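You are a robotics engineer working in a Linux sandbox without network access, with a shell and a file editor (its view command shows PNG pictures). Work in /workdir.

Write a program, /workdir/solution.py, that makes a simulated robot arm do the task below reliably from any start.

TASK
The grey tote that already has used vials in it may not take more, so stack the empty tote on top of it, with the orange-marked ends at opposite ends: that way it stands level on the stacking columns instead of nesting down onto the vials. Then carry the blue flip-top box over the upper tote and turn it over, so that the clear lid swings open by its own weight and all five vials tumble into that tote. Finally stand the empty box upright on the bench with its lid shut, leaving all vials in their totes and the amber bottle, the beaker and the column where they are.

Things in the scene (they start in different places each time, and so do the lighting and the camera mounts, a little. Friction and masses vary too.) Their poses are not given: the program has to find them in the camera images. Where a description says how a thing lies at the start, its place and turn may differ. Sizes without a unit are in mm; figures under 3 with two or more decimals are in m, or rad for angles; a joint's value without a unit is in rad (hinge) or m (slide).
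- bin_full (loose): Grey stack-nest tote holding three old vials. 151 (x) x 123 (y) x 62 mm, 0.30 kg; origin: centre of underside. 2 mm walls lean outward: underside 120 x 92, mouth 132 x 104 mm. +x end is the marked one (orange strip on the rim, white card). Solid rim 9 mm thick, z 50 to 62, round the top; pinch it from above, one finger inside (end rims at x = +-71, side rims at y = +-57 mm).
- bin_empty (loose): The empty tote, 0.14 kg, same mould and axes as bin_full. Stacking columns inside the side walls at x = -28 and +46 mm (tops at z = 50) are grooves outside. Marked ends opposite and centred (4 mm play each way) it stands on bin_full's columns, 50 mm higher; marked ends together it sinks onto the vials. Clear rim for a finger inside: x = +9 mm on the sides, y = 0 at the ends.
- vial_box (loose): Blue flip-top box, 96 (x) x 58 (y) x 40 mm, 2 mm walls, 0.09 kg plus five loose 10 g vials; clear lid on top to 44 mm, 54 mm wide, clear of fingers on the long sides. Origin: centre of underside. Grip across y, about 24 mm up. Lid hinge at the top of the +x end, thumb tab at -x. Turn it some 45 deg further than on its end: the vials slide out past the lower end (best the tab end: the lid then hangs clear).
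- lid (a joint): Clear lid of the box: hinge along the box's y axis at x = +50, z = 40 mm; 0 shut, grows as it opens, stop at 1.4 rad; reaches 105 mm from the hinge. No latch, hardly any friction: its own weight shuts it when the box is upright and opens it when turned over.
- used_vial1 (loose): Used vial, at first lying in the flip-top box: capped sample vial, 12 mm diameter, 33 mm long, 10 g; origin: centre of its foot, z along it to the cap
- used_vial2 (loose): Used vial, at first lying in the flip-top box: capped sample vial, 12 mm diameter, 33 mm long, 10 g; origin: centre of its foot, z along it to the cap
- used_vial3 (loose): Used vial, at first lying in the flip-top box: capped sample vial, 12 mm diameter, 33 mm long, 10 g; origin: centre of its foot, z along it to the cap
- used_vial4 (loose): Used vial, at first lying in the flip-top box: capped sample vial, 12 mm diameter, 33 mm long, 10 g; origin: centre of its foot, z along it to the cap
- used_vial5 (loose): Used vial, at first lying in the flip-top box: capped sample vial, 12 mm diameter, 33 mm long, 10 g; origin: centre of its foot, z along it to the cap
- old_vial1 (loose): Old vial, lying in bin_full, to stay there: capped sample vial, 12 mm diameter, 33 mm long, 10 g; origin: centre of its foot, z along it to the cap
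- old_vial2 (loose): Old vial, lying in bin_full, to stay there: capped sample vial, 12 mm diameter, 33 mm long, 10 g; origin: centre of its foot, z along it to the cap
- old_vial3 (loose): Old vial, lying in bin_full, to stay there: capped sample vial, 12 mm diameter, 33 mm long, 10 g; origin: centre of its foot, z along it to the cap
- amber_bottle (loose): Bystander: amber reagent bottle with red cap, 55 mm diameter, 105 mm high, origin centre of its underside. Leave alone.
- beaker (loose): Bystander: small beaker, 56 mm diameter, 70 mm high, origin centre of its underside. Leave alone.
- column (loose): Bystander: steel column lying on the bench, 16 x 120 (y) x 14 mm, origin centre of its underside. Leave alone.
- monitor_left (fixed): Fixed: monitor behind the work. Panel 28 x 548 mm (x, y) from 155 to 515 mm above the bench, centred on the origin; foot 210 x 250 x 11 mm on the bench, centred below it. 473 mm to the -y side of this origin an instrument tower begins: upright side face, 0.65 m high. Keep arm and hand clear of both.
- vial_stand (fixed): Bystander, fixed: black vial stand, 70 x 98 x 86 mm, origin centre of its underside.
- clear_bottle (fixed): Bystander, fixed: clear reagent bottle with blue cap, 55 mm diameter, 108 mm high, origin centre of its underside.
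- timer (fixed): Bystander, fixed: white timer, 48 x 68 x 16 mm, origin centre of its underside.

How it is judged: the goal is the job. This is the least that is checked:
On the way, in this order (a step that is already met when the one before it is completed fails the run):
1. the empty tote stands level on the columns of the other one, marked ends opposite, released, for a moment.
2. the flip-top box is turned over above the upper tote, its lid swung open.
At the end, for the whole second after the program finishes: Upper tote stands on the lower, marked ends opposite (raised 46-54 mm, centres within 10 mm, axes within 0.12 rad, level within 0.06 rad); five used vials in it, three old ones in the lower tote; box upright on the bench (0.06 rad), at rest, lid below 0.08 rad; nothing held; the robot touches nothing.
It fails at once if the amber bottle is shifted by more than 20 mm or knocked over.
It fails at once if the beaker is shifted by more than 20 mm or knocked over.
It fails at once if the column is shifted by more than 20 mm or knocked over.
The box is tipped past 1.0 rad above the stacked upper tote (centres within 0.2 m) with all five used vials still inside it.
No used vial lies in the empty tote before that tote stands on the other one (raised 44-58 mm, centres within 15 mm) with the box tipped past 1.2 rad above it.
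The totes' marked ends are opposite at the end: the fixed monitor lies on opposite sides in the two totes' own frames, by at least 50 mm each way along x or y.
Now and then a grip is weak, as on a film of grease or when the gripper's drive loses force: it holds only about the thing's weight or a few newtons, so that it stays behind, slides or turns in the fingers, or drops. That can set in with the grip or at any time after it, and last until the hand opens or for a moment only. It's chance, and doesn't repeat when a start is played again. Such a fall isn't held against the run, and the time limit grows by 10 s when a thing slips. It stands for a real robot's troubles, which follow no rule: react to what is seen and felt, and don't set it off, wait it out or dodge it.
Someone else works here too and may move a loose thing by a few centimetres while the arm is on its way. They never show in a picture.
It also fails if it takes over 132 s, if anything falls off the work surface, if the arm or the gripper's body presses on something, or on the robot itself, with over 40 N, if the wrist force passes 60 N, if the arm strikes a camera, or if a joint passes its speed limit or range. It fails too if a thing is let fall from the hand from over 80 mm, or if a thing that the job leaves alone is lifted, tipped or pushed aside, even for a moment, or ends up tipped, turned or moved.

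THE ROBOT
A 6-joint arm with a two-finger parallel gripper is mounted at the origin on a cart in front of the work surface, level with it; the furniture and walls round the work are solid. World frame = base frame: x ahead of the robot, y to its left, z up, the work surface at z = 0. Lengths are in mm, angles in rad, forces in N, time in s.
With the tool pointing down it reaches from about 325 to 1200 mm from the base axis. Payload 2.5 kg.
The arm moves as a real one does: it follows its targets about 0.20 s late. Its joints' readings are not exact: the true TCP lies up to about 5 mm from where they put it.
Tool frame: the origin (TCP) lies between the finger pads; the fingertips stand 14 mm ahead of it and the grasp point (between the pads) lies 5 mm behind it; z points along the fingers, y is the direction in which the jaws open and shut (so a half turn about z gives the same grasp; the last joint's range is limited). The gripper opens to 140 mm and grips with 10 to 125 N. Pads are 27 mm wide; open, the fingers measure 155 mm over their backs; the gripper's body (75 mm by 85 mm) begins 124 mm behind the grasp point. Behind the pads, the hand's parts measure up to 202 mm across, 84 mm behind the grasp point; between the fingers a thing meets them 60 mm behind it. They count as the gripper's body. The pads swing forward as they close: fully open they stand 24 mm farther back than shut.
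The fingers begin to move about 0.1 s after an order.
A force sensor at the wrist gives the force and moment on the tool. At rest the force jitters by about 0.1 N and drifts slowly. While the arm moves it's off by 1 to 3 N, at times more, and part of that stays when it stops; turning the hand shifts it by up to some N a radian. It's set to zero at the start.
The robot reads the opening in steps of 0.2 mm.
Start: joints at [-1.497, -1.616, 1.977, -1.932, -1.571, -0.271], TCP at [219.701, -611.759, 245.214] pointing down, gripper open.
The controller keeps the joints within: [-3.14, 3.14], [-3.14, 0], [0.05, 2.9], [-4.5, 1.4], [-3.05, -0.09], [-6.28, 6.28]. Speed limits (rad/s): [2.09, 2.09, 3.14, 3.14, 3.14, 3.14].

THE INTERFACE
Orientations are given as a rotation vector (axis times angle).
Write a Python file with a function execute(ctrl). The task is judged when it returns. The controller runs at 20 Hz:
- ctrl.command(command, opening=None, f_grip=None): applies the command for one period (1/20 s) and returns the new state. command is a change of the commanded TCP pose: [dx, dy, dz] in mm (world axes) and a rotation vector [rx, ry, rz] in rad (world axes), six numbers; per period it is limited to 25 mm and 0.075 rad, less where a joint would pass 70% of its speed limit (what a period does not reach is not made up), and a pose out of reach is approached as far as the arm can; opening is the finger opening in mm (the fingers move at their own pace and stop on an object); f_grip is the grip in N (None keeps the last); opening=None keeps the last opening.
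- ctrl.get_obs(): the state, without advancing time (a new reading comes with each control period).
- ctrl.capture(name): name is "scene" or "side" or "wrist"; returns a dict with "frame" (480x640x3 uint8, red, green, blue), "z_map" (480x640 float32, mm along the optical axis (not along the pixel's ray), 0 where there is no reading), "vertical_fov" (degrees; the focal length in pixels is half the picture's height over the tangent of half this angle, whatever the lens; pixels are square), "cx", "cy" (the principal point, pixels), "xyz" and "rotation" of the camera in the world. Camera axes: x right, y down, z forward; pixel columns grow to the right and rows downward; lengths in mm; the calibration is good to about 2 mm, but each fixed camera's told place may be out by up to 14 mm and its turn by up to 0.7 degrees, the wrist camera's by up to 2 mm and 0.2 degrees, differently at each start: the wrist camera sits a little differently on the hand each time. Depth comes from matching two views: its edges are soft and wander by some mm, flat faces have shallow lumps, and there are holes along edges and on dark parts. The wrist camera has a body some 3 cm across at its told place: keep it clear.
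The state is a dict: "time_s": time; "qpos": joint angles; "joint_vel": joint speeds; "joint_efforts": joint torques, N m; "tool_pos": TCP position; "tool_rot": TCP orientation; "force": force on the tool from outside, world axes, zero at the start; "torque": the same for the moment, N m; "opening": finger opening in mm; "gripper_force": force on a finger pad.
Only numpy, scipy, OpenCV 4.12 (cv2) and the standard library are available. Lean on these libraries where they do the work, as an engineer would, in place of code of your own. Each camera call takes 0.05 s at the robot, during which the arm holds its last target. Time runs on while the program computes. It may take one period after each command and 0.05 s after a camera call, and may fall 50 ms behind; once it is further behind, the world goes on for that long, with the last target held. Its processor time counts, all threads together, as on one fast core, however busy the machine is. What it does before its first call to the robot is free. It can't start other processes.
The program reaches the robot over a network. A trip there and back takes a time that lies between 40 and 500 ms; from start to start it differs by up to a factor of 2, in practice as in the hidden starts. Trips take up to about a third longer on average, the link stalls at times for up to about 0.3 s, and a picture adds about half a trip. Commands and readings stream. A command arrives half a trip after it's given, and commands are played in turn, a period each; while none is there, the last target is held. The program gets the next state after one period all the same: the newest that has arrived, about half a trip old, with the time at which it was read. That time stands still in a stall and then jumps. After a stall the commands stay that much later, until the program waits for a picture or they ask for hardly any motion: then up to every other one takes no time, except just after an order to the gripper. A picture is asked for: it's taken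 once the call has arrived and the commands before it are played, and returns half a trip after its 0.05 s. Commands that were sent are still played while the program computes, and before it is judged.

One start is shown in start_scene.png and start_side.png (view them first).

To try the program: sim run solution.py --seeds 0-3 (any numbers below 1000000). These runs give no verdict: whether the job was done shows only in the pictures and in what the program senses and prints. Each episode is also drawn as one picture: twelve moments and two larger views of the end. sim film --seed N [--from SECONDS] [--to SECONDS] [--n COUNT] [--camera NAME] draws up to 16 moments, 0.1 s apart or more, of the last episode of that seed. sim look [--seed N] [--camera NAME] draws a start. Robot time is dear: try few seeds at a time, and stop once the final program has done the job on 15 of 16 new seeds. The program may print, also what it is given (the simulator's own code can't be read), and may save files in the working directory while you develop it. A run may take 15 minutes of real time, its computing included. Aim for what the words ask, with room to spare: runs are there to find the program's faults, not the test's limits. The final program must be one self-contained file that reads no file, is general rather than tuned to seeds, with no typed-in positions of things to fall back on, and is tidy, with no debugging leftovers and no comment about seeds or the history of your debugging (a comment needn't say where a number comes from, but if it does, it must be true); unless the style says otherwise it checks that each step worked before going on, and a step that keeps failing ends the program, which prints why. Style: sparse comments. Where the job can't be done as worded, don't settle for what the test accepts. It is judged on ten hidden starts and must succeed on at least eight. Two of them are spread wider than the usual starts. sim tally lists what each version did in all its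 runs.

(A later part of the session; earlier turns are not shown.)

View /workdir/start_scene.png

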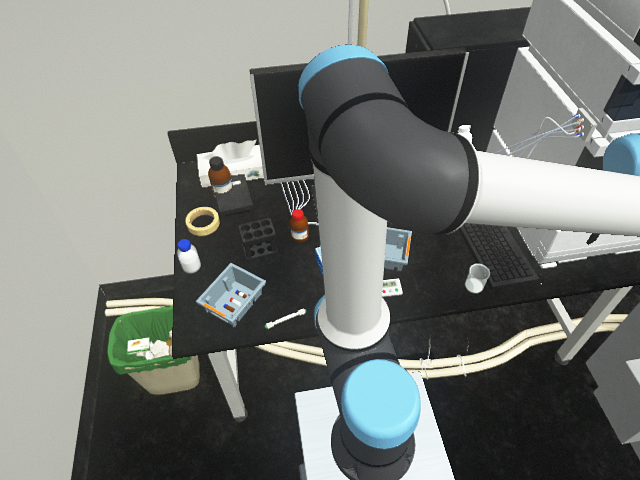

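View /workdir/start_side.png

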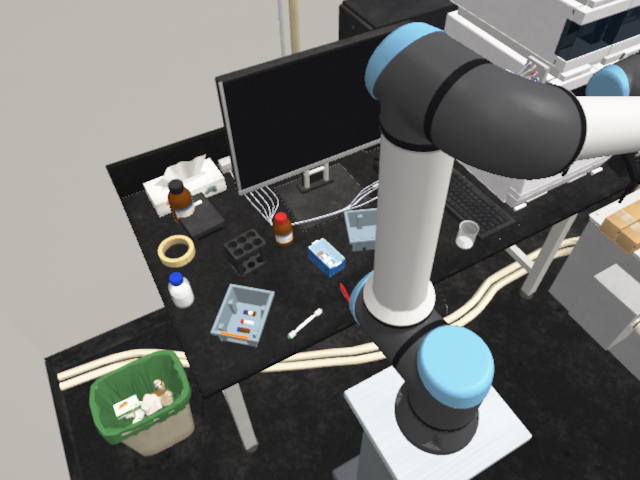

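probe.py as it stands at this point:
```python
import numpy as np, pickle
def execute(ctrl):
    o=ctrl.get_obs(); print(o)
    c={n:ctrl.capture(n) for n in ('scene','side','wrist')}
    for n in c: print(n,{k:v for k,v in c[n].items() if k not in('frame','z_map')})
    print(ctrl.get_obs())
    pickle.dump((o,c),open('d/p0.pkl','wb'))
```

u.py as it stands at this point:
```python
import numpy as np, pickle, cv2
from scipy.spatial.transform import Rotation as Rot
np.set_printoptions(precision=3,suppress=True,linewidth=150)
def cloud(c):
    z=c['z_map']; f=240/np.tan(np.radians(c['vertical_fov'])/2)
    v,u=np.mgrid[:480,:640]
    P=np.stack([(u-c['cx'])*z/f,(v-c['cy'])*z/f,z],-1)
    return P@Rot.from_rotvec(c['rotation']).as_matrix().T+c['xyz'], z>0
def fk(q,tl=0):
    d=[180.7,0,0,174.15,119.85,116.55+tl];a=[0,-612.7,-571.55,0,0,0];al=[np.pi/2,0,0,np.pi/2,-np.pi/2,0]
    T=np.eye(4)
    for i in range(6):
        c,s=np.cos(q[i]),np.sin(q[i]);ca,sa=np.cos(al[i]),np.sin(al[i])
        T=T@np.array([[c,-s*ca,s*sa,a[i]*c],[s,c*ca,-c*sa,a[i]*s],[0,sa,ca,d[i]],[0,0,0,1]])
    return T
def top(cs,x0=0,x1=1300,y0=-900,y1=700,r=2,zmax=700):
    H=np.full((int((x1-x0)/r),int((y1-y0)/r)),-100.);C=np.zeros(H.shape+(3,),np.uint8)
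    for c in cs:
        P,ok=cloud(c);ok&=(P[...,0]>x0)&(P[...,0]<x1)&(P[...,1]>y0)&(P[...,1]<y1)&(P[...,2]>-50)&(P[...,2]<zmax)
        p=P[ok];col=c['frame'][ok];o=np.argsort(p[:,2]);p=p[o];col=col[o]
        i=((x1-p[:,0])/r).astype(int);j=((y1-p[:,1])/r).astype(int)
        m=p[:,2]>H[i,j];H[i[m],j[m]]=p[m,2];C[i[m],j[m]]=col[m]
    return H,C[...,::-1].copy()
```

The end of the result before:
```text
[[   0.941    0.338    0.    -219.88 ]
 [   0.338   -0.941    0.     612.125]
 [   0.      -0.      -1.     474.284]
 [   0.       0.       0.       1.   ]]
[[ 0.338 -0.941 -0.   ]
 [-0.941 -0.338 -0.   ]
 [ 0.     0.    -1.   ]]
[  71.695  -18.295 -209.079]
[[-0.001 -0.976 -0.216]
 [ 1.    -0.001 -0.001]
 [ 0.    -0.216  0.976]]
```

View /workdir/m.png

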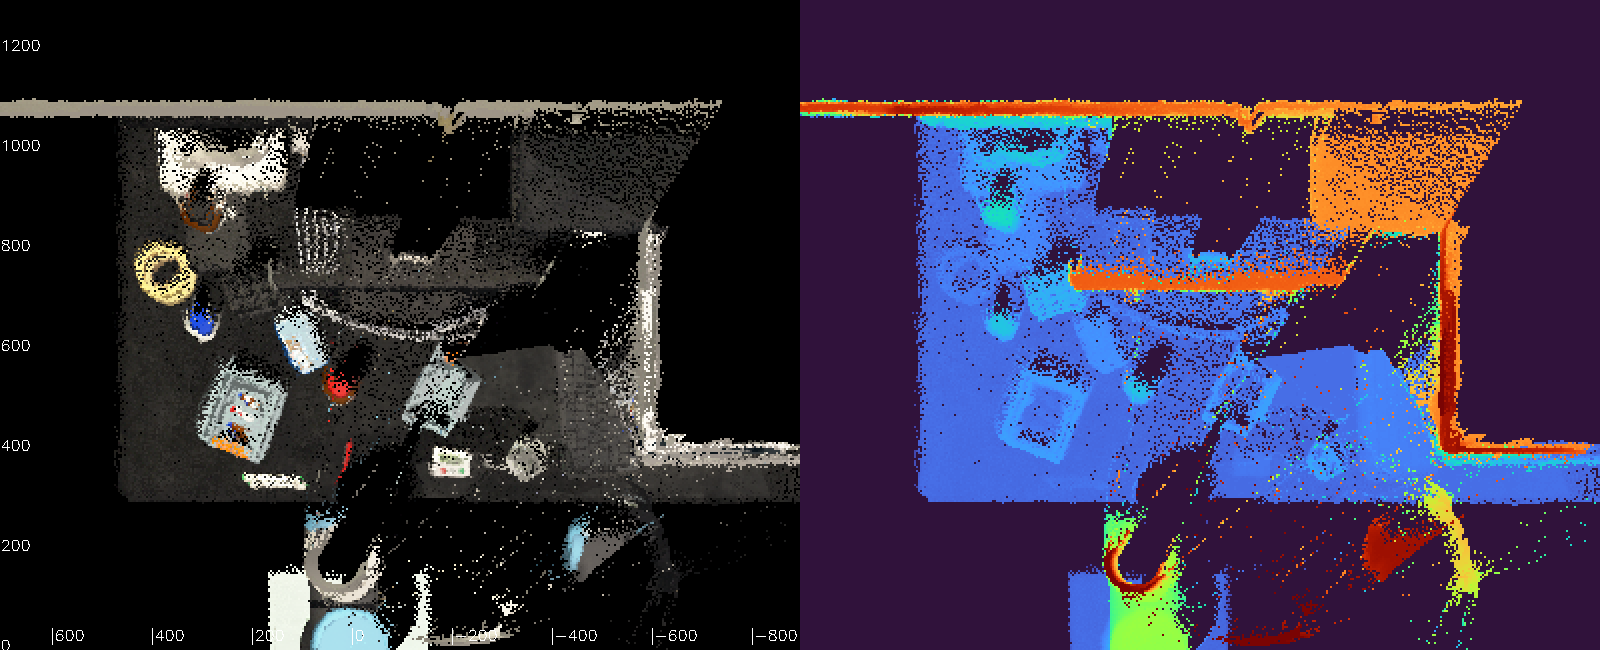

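```bash
cd /workdir; cat > probe.py <<'E'
import numpy as np, pickle, time
from scipy.spatial.transform import Rotation as Rot
def execute(ctrl):
    o=ctrl.get_obs(); st=[o['tool_pos'].copy(),Rot.from_rotvec(o['tool_rot'])]; log=[];shots=[]
    def go(p,yaw,T,op=None):
        R=Rot.from_euler('z',yaw)*Rot.from_euler('x',np.pi)
        n=int(T*20);s=np.linspace(0,1,n+1);s=np.diff(s**3*(10-15*s+6*s*s))
        d=np.r_[np.array(p)-st[0],(R*st[1].inv()).as_rotvec()]
        for k in s: log.append(ctrl.command(d*k,op))
        for k in range(8): log.append(ctrl.command(np.zeros(6)))
        st[:]=np.array(p,float),R
    def shot(n):
        c=ctrl.capture(n);c['name']=n;c['obs']=ctrl.get_obs();shots.append(c);print(n,c['obs']['time_s'],c['obs']['tool_pos'].round(2),c['obs']['force'].round(1))
    go([430,-120,320],0,2.5);shot('wrist');shot('side');shot('scene')
    go([430,200,320],0,1.5);shot('wrist');shot('side');shot('scene')
    go([430,200,140],0,1.2,60);shot('wrist')
    go([450,20,140],0,1.2,10);shot('wrist')
    go([450,-160,140],0,1.2,100);shot('wrist')
    pickle.dump((log,shots),open('d/a%d.pkl'%(time.time()*1000%1e9),'wb'))
E
sim run probe.py --seeds 1-4; ls d
```

```text
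seed 1: ran (15.22 s)
  peaks (forces smoothed over 0.04 s; joint_speed as a share of its limit): {'wrist_N': 1.52, 'joint_speed': 0.44}
  printed:
    wrist 3.2167 [ 429.99 -120.03  320.  ] [0.2 0.8 0.1]
    side 3.725 [ 430. -120.  320.] [0.2 0.8 0.1]
    scene 4.1583 [ 430. -120.  320.] [0.1 0.8 0. ]
    wrist 6.5083 [430.   199.94 320.  ] [ 0.1  0.7 -0. ]
    side 6.9833 [430. 200. 320.] [ 0.1  0.8 -0.1]
    scene 7.5083 [430.   200.   320.01] [0.  0.7 0. ]
    wrist 9.5583 [430.   200.   140.05] [0.3 0.9 0.2]
    wrist 11.7083 [450.    20.03 140.  ] [ 0.4  0.6 -0. ]
    wrist 13.775 [ 450.   -159.94  139.99] [ 0.4  0.9 -0. ]
seed 2: ran (17.07 s)
  peaks (forces smoothed over 0.04 s; joint_speed as a share of its limit): {'wrist_N': 1.49, 'joint_speed': 0.42}; upsets: ['bin_empty was moved 19 mm at 10.0 s']
  printed:
    wrist 3.3083 [ 429.98 -120.05  320.  ] [ 0.1 -0.3 -0. ]
    side 4.0167 [ 430. -120.  320.] [ 0.  -0.2 -0.1]
    scene 4.6917 [ 430.   -120.    320.01] [ 0.2 -0.2  0.1]
    wrist 7.2 [430.   199.94 320.  ] [-0.1 -0.   0.2]
    side 7.975 [430.   199.99 320.01] [-0.2  0.1  0.2]
    scene 8.5833 [430.   199.99 320.  ] [-0.2  0.1  0.1]
    wrist 10.95 [429.99 200.   140.02] [ 0.1 -0.   0.1]
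    wrist 13.2583 [450.    20.01 140.  ] [-0.1  0.1  0.1]
    wrist 15.5417 [ 450.   -159.98  140.01] [-0.1  0.3  0.1]
seed 3: ran (14.82 s)
  peaks (forces smoothed over 0.04 s; joint_speed as a share of its limit): {'wrist_N': 1.2, 'joint_speed': 0.44}; upsets: ['bin_empty was moved 25 mm at 10.5 s']
  printed:
    wrist 3.2417 [ 429.99 -120.02  320.  ] [-0.1 -0.4 -0.3]
    side 3.675 [ 430. -120.  320.] [-0.1 -0.3 -0.3]
    scene 4.0833 [ 430. -120.  320.] [-0.2 -0.3 -0.3]
    wrist 6.4083 [430.   199.95 320.  ] [-0.   0.1 -0.1]
    side 6.8083 [429.99 200.   320.  ] [-0.2  0.1  0.1]
    scene 7.2 [430. 200. 320.] [-0.2  0.1 -0. ]
    wrist 9.2917 [429.99 200.   140.04] [-0.4 -0.1 -0.2]
    wrist 11.3083 [449.99  20.06 139.99] [-0.2 -0.1 -0.5]
    wrist 13.375 [ 450.   -159.96  140.  ] [-0.2 -0.  -0.3]
seed 4: ran (15.21 s)
  peaks (forces smoothed over 0.04 s; joint_speed as a share of its limit): {'wrist_N': 1.22, 'joint_speed': 0.43}
  printed:
    wrist 3.2417 [ 429.99 -120.03  320.  ] [ 0.6 -0.1  0. ]
    side 3.6583 [ 430. -120.  320.] [ 0.7 -0.1  0.1]
    scene 4.2583 [ 430. -120.  320.] [ 0.6 -0.1  0.1]
    wrist 6.6417 [430.   199.93 320.  ] [ 0.6 -0.3  0.2]
    side 7.0917 [430. 200. 320.] [ 0.6 -0.4  0.2]
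    scene 7.5333 [430. 200. 320.] [ 0.6 -0.4  0.2]
    wrist 9.6 [430.   199.99 140.04] [ 0.5 -0.2  0.2]
    wrist 11.6333 [450.    20.05 140.  ] [0.5 0.1 0. ]
    wrist 13.7667 [ 450.   -159.94  140.  ] [ 0.5  0.1 -0.1]
seed 1 drawn, picture: /workdir/pics/film_5_1.png
seed 2 drawn, picture: /workdir/pics/film_5_2.png
seed 3 drawn, picture: /workdir/pics/film_5_3.png
seed 4 drawn, picture: /workdir/pics/film_5_4.png
4 run
a215489406.pkl
a215489911.pkl
a215490362.pkl
a215491136.pkl
p0.pkl
```

```bash
cd /workdir; cat > v.py <<'E'
from u import *
import sys
log,S=pickle.load(open(sys.argv[1],'rb'))
I=[s['frame'][...,::-1] for s in S]
cv2.imwrite('m.png',np.vstack([np.hstack(I[k:k+3]) for k in (0,3,6)]))
D=[]
for s in S:
    P,ok=cloud(s);h=cv2.applyColorMap(np.clip((P[...,2]+20)*2,0,255).astype(np.uint8),cv2.COLORMAP_TURBO);h[~ok]=0;D.append(h)
cv2.imwrite('m2.png',np.vstack([np.hstack(D[k:k+3]) for k in (0,3,6)]))
E
python3 v.py d/a215489406.pkl
```

View /workdir/m.png

View /workdir/m2.png

View /workdir/pics/film_5_1.png

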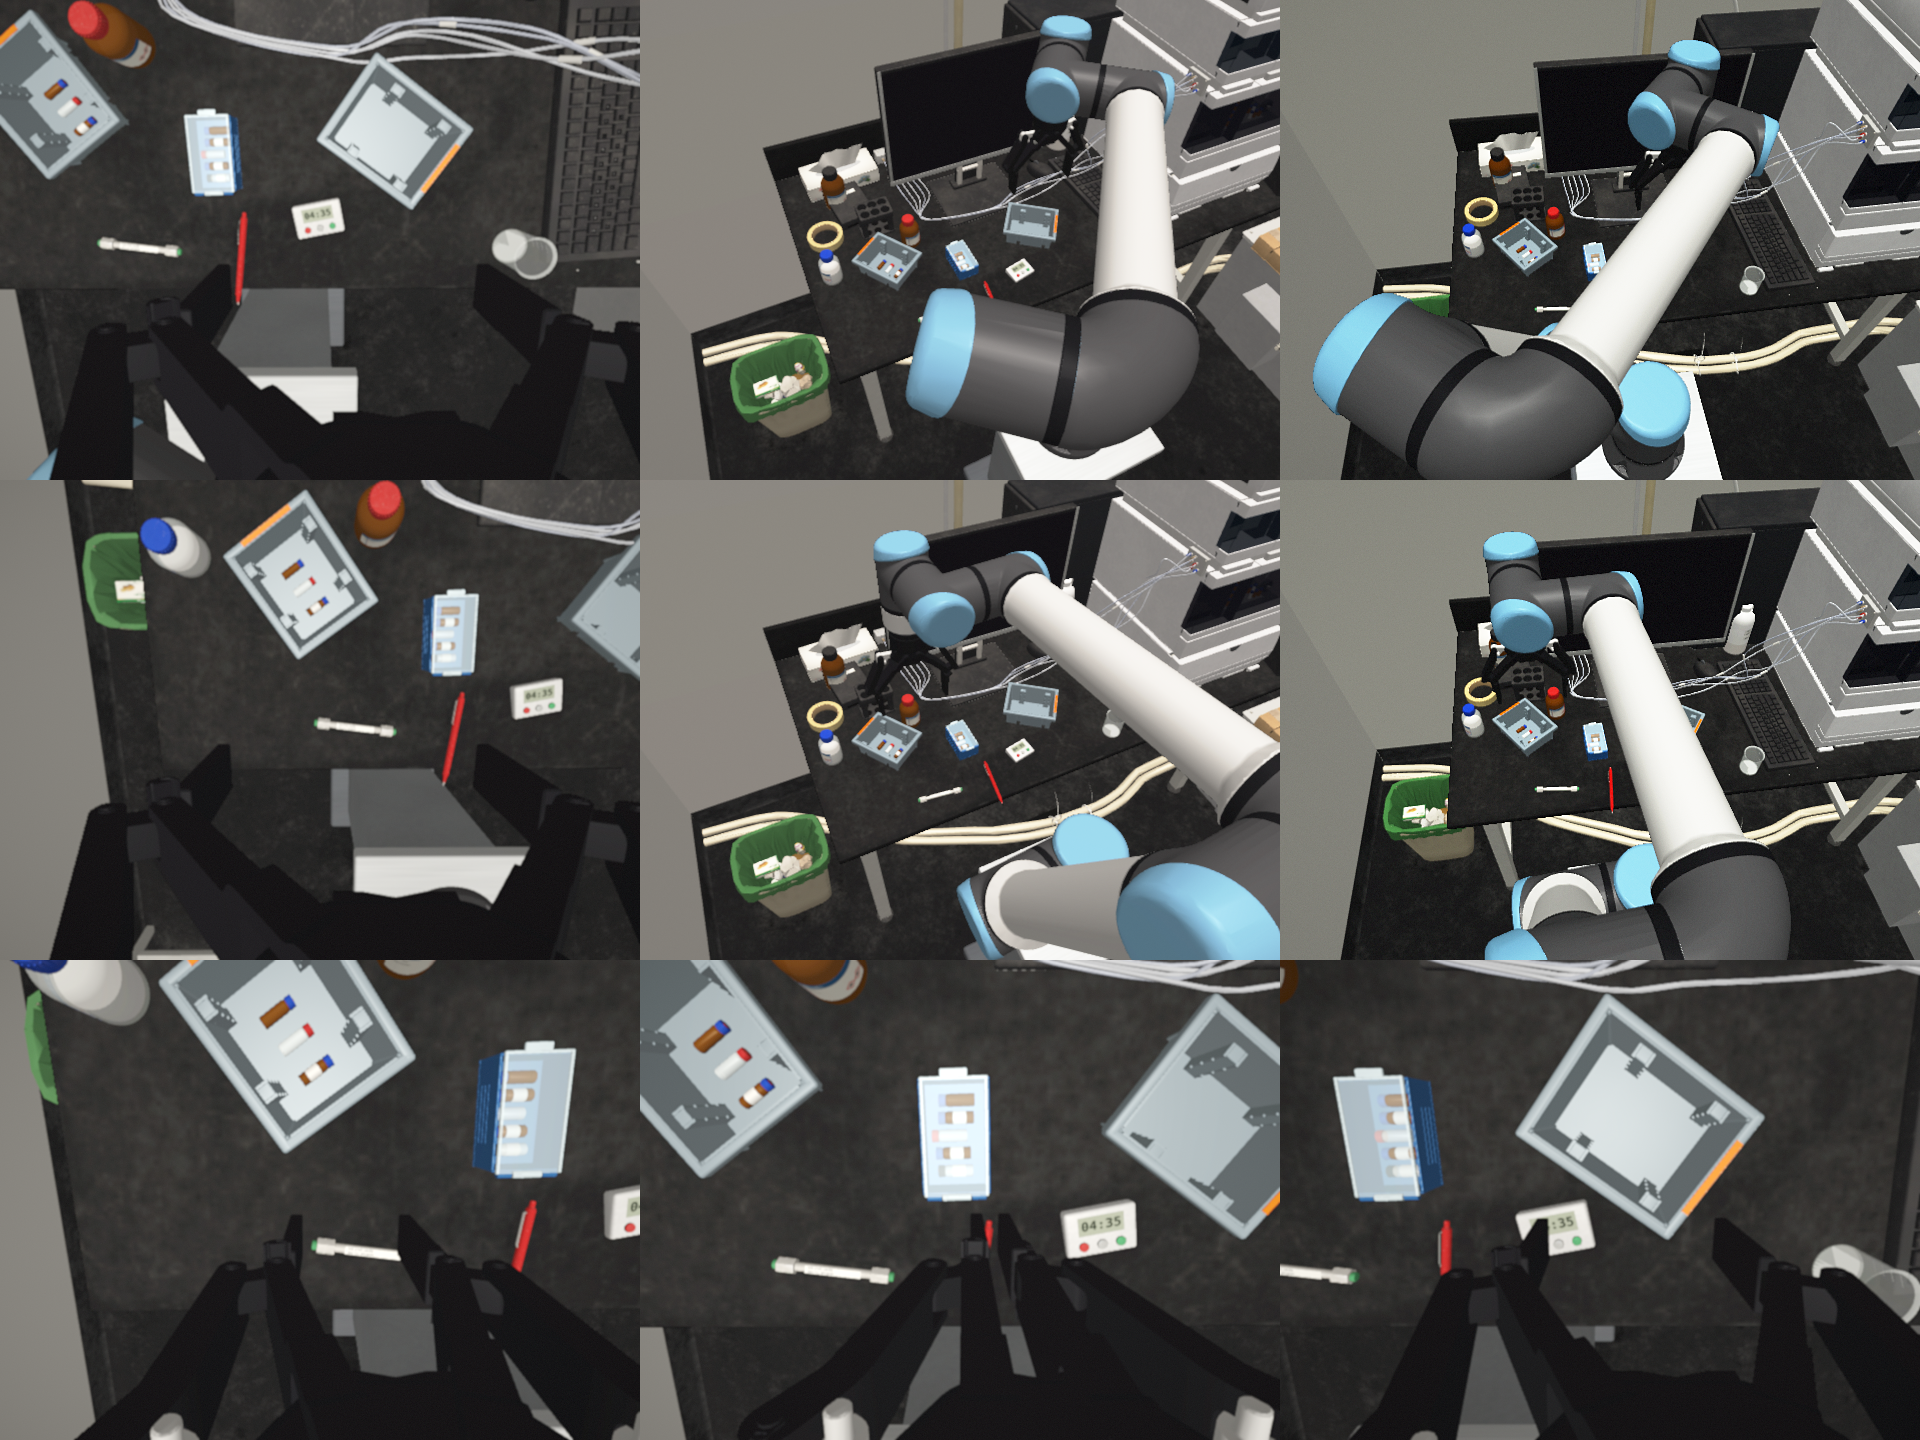

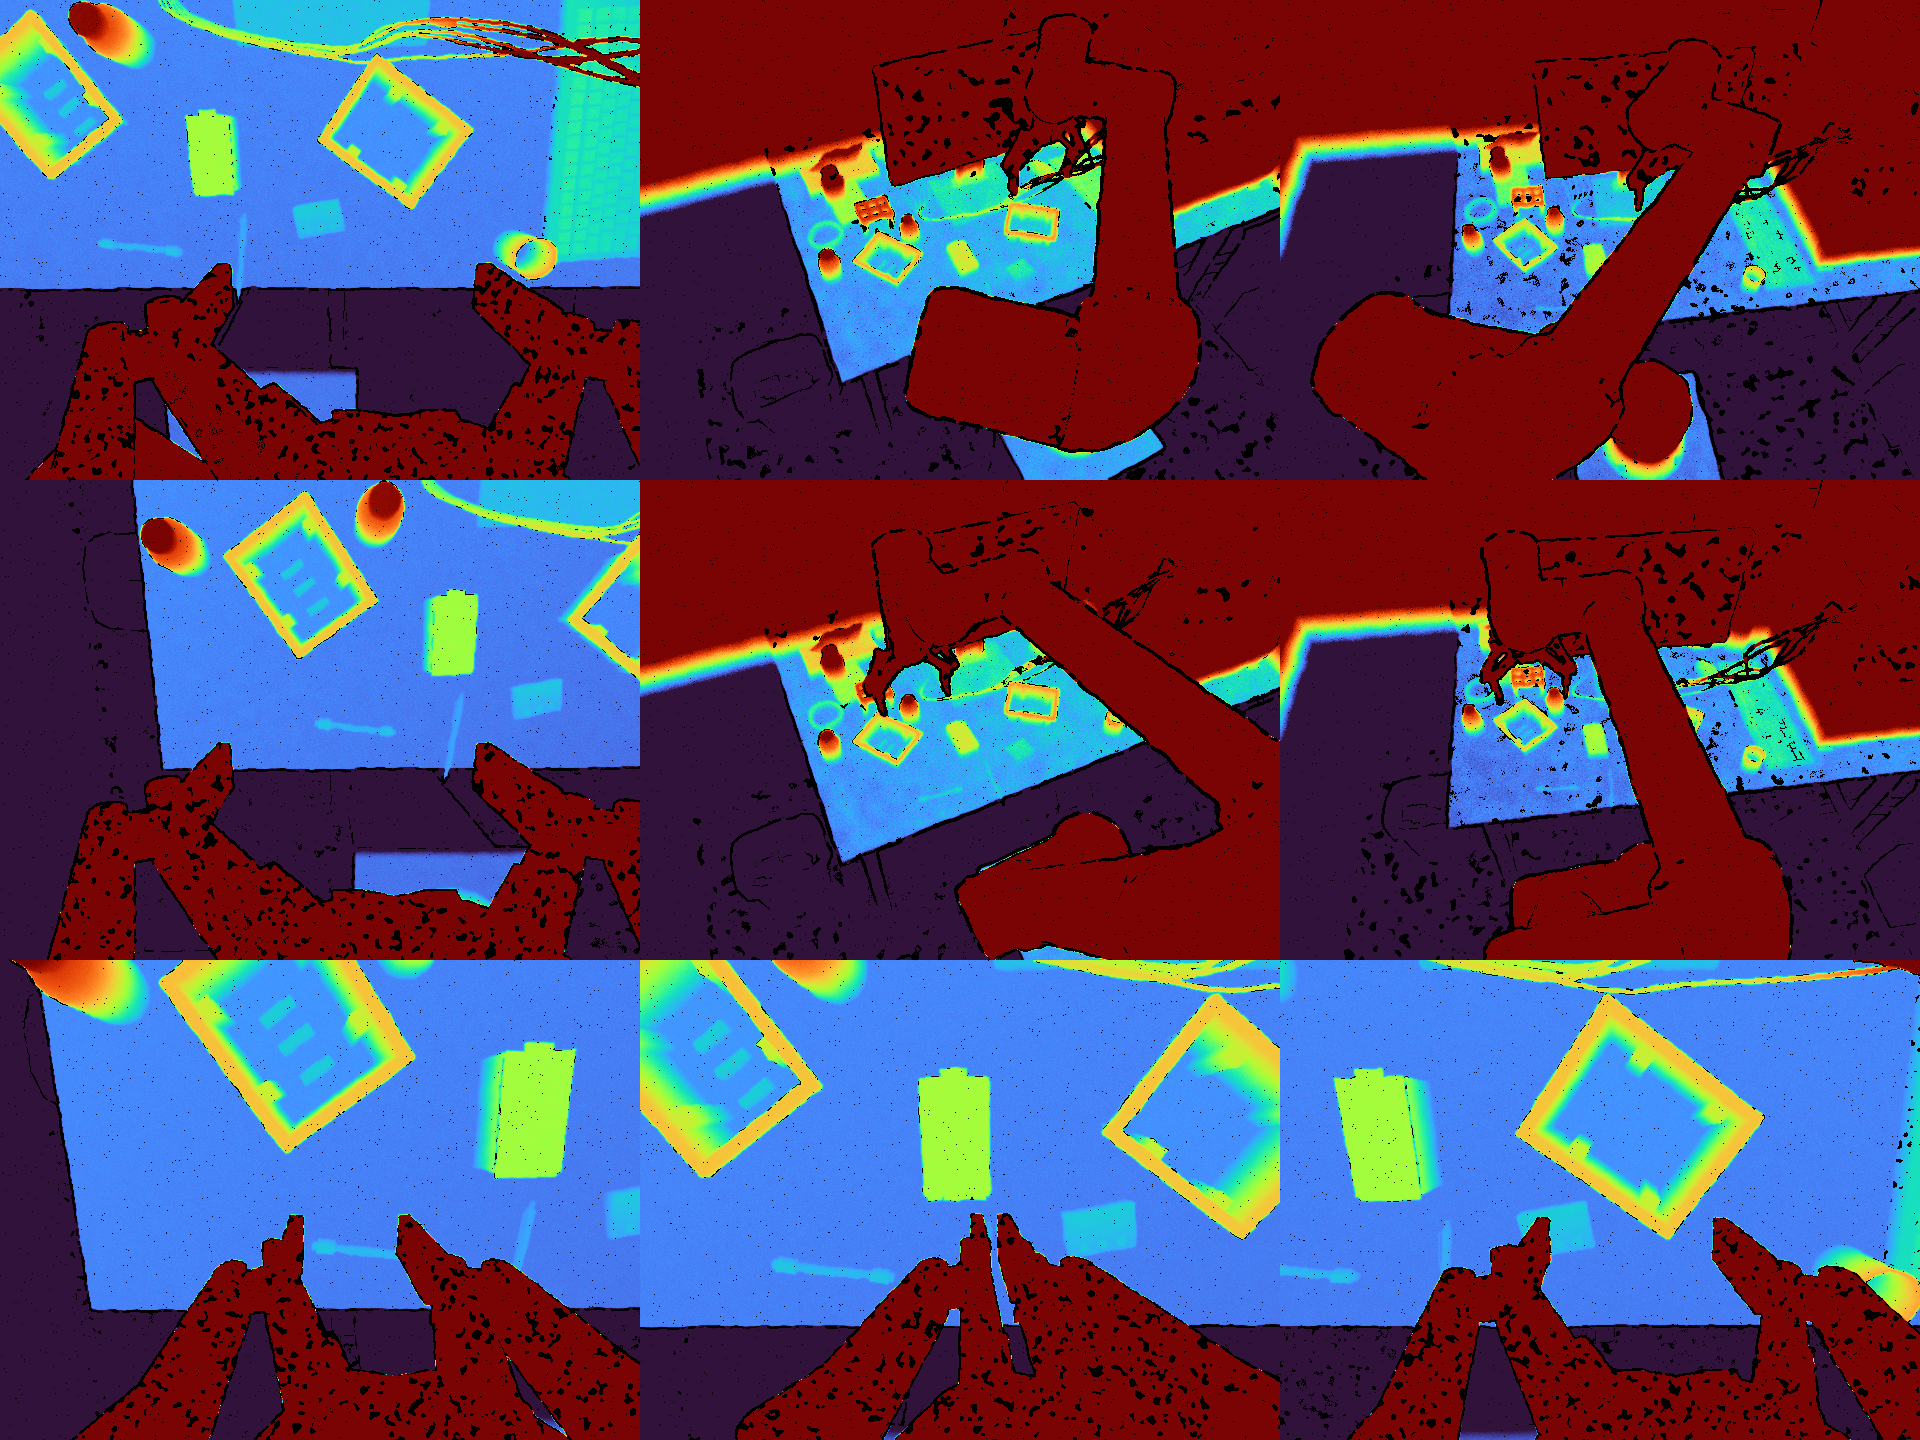

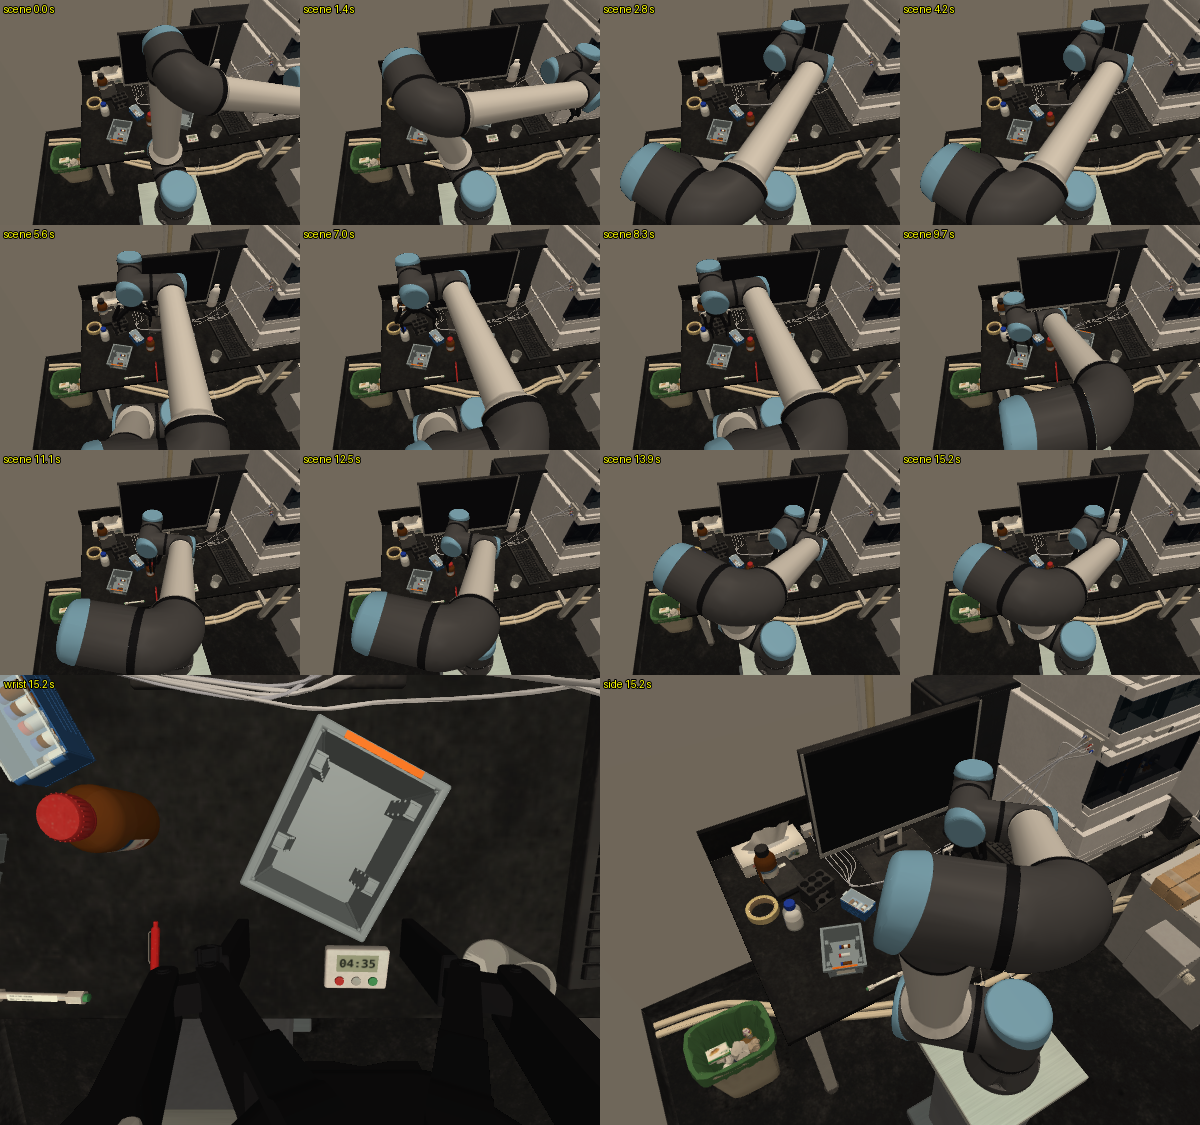

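```bash
cd /workdir; cat > v2.py <<'E'
from u import *
import glob
rows=[];tops=[]
for f in sorted(glob.glob('d/a*.pkl')):
    log,S=pickle.load(open(f,'rb'));print(f)
    row=[]
    for s in S:
        P,ok=cloud(s);m=ok&(abs(P[...,2])<(6 if s['name']=='wrist' else 22))&(P[...,0]>310)&(P[...,0]<620)&(abs(P[...,1]-50)<380)
        p=P[m];A=np.c_[p[:,0]-500,p[:,1],np.ones(len(p))];k=np.linalg.lstsq(A,p[:,2],rcond=None)[0]
        o=s['obs'];R=Rot.from_rotvec(o['tool_rot']).as_matrix()
        print(s['name'],k*[1000,1000,1],np.median(abs(A@k-p[:,2])).round(2),R.T@(s['xyz']-o['tool_pos']) if s['name']=='wrist' else '',o['opening'],s['vertical_fov'])
        if s['name']=='wrist' and s is not S[0]:
            q=(P[ok]-o['tool_pos'])@R;q=q[q[:,2]<25]
            im=np.zeros((560,480,3),np.uint8)
            for g in range(0,560,40): im[g]=60
            for g in range(0,480,40): im[:,g]=60
            u=np.clip(q[:,1]*2+240,0,479).astype(int)
            im[np.clip(q[:,2]*2+320,0,559).astype(int),u]=255
            im[np.clip(-q[:,0]*2+480,0,559).astype(int),u]=(0,255,0)
            row.append(im)
    rows.append(np.hstack(row))
    H,C=top([s for s in S if s['name']=='wrist'][:2]+[S[1]],250,900,-650,550,2.5,zmax=290);tops.append(C)
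cv2.imwrite('m.png',rows[0]);cv2.imwrite('m2.png',cv2.resize(np.vstack([np.hstack(tops[:2]),np.hstack(tops[2:])]),None,fx=2,fy=2,interpolation=0))
Z=[]
for f in sorted(glob.glob('d/a*.pkl')):
    log,S=pickle.load(open(f,'rb'));Z.append(np.hstack([s['frame'][:330,:,::-1] for s in S[6:]]))
cv2.imwrite('m3.png',np.vstack(Z))
print([(round(o['time_s'],2),round(o['opening'])) for o in log[96:130]])
E
python3 v2.py
```

View /workdir/m.png

View /workdir/m2.png

View /workdir/m3.png

```text
d/a215489406.pkl
wrist [ 8.276 -0.148  0.99 ] 0.8 [  71.669  -18.212 -209.065] 140.049 66.75434268887224
side [ 11.841 -11.93   10.076] 2.18  140.049 50.417202207550574
scene [15.742 -5.081  2.481] 2.33  140.049 52.3583723729742
wrist [ 8.187  4.357 -0.035] 0.79 [  71.701  -18.04  -209.077] 140.049 66.75434268887224
side [  8.714 -11.866  10.071] 2.15  140.049 50.417202207550574
scene [13.937 -5.824  2.704] 2.25  140.049 52.3583723729742
wrist [8.246 5.179 0.035] 0.64 [  71.698  -18.294 -209.301] 60.02100000000001 66.75434268887224
wrist [8.424 1.653 1.1  ] 0.7 [  71.691  -18.428 -209.082] 9.918 66.75434268887224
wrist [ 6.431 -1.31   0.848] 0.66 [  71.702  -18.469 -209.071] 100.035 66.75434268887224
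d/a215489911.pkl
wrist [ 8.936  0.242 -1.169] 0.8 [  71.66   -18.182 -209.061] 140.049 66.75434268887224
side [ 14.964   4.066 -10.642] 2.69  140.049 50.417202207550574
scene [ 2.343 -2.702  4.263] 2.38  140.049 52.3583723729742
wrist [ 9.309  4.068 -1.82 ] 0.84 [  71.7    -17.984 -209.08 ] 140.049 66.75434268887224
side [ 11.766   3.711 -10.571] 2.66  140.049 50.417202207550574
scene [ 2.973 -3.465  4.528] 2.4  140.049 52.3583723729742
wrist [12.705  2.353 -1.181] 0.82 [  71.694  -18.298 -209.247] 60.02100000000001 66.75434268887224
wrist [10.441  2.519 -1.056] 0.73 [  71.686  -18.453 -209.076] 9.918 66.75434268887224
wrist [ 7.953  1.276 -1.181] 0.65 [  71.705  -18.481 -209.075] 100.035 66.75434268887224
d/a215490362.pkl
wrist [ 6.347 -0.855  0.273] 0.81 [  71.664  -18.19  -209.065] 140.049 66.75434268887224
side [ 6.266 -6.47  -2.123] 2.62  140.049 50.417202207550574
scene [12.303  3.396 -2.717] 2.88  140.049 52.3583723729742
wrist [ 5.496  3.044 -0.413] 0.81 [  71.698  -18.058 -209.074] 140.049 66.75434268887224
side [ 5.17  -4.926 -2.35 ] 2.66  140.049 50.417202207550574
scene [11.674  3.897 -2.863] 2.45  140.049 52.3583723729742
wrist [ 4.512  4.127 -0.445] 0.62 [  71.695  -18.295 -209.302] 60.02100000000001 66.75434268887224
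wrist [5.888 0.694 0.515] 0.71 [  71.683  -18.534 -209.074] 9.918 66.75434268887224
wrist [ 6.233 -2.266  0.165] 0.69 [  71.709  -18.524 -209.08 ] 100.035 66.75434268887224
d/a215491136.pkl
wrist [ 6.461 -2.629  0.69 ] 0.81 [  71.619  -18.054 -209.054] 140.049 66.75434268887224
side [17.354  4.881  2.701] 2.35  140.049 50.417202207550574
scene [15.863  9.411 -7.247] 2.6  140.049 52.3583723729742
wrist [5.953 1.184 0.691] 0.81 [  71.699  -17.974 -209.08 ] 140.049 66.75434268887224
side [17.161  5.094  2.58 ] 2.49  140.049 50.417202207550574
scene [11.61   7.14  -6.363] 2.88  140.049 52.3583723729742
wrist [ 5.324 -0.961  1.079] 0.78 [  71.696  -18.295 -209.229] 60.02100000000001 66.75434268887224
wrist [ 6.022 -0.857  0.869] 0.75 [  71.682  -18.486 -209.076] 9.918 66.75434268887224
wrist [ 5.854 -0.281  0.525] 0.76 [  71.707  -18.637 -209.067] 100.035 66.75434268887224
[(8.63, 140), (8.68, 140), (8.78, 140), (8.83, 140), (8.89, 140), (8.94, 140), (8.99, 140), (9.04, 140), (9.09, 140), (9.14, 140), (9.19, 140), (9.24, 130), (9.29, 118), (9.33, 107), (9.38, 95), (9.43, 82), (9.47, 74), (9.52, 62), (9.57, 60), (9.62, 60), (9.62, 60), (9.73, 60), (9.78, 60), (9.83, 60), (9.88, 60), (9.9, 60), (9.92, 60), (9.97, 60), (10.02, 60), (10.07, 60), (10.12, 60), (10.18, 60), (11.01, 60), (11.06, 60)]
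```

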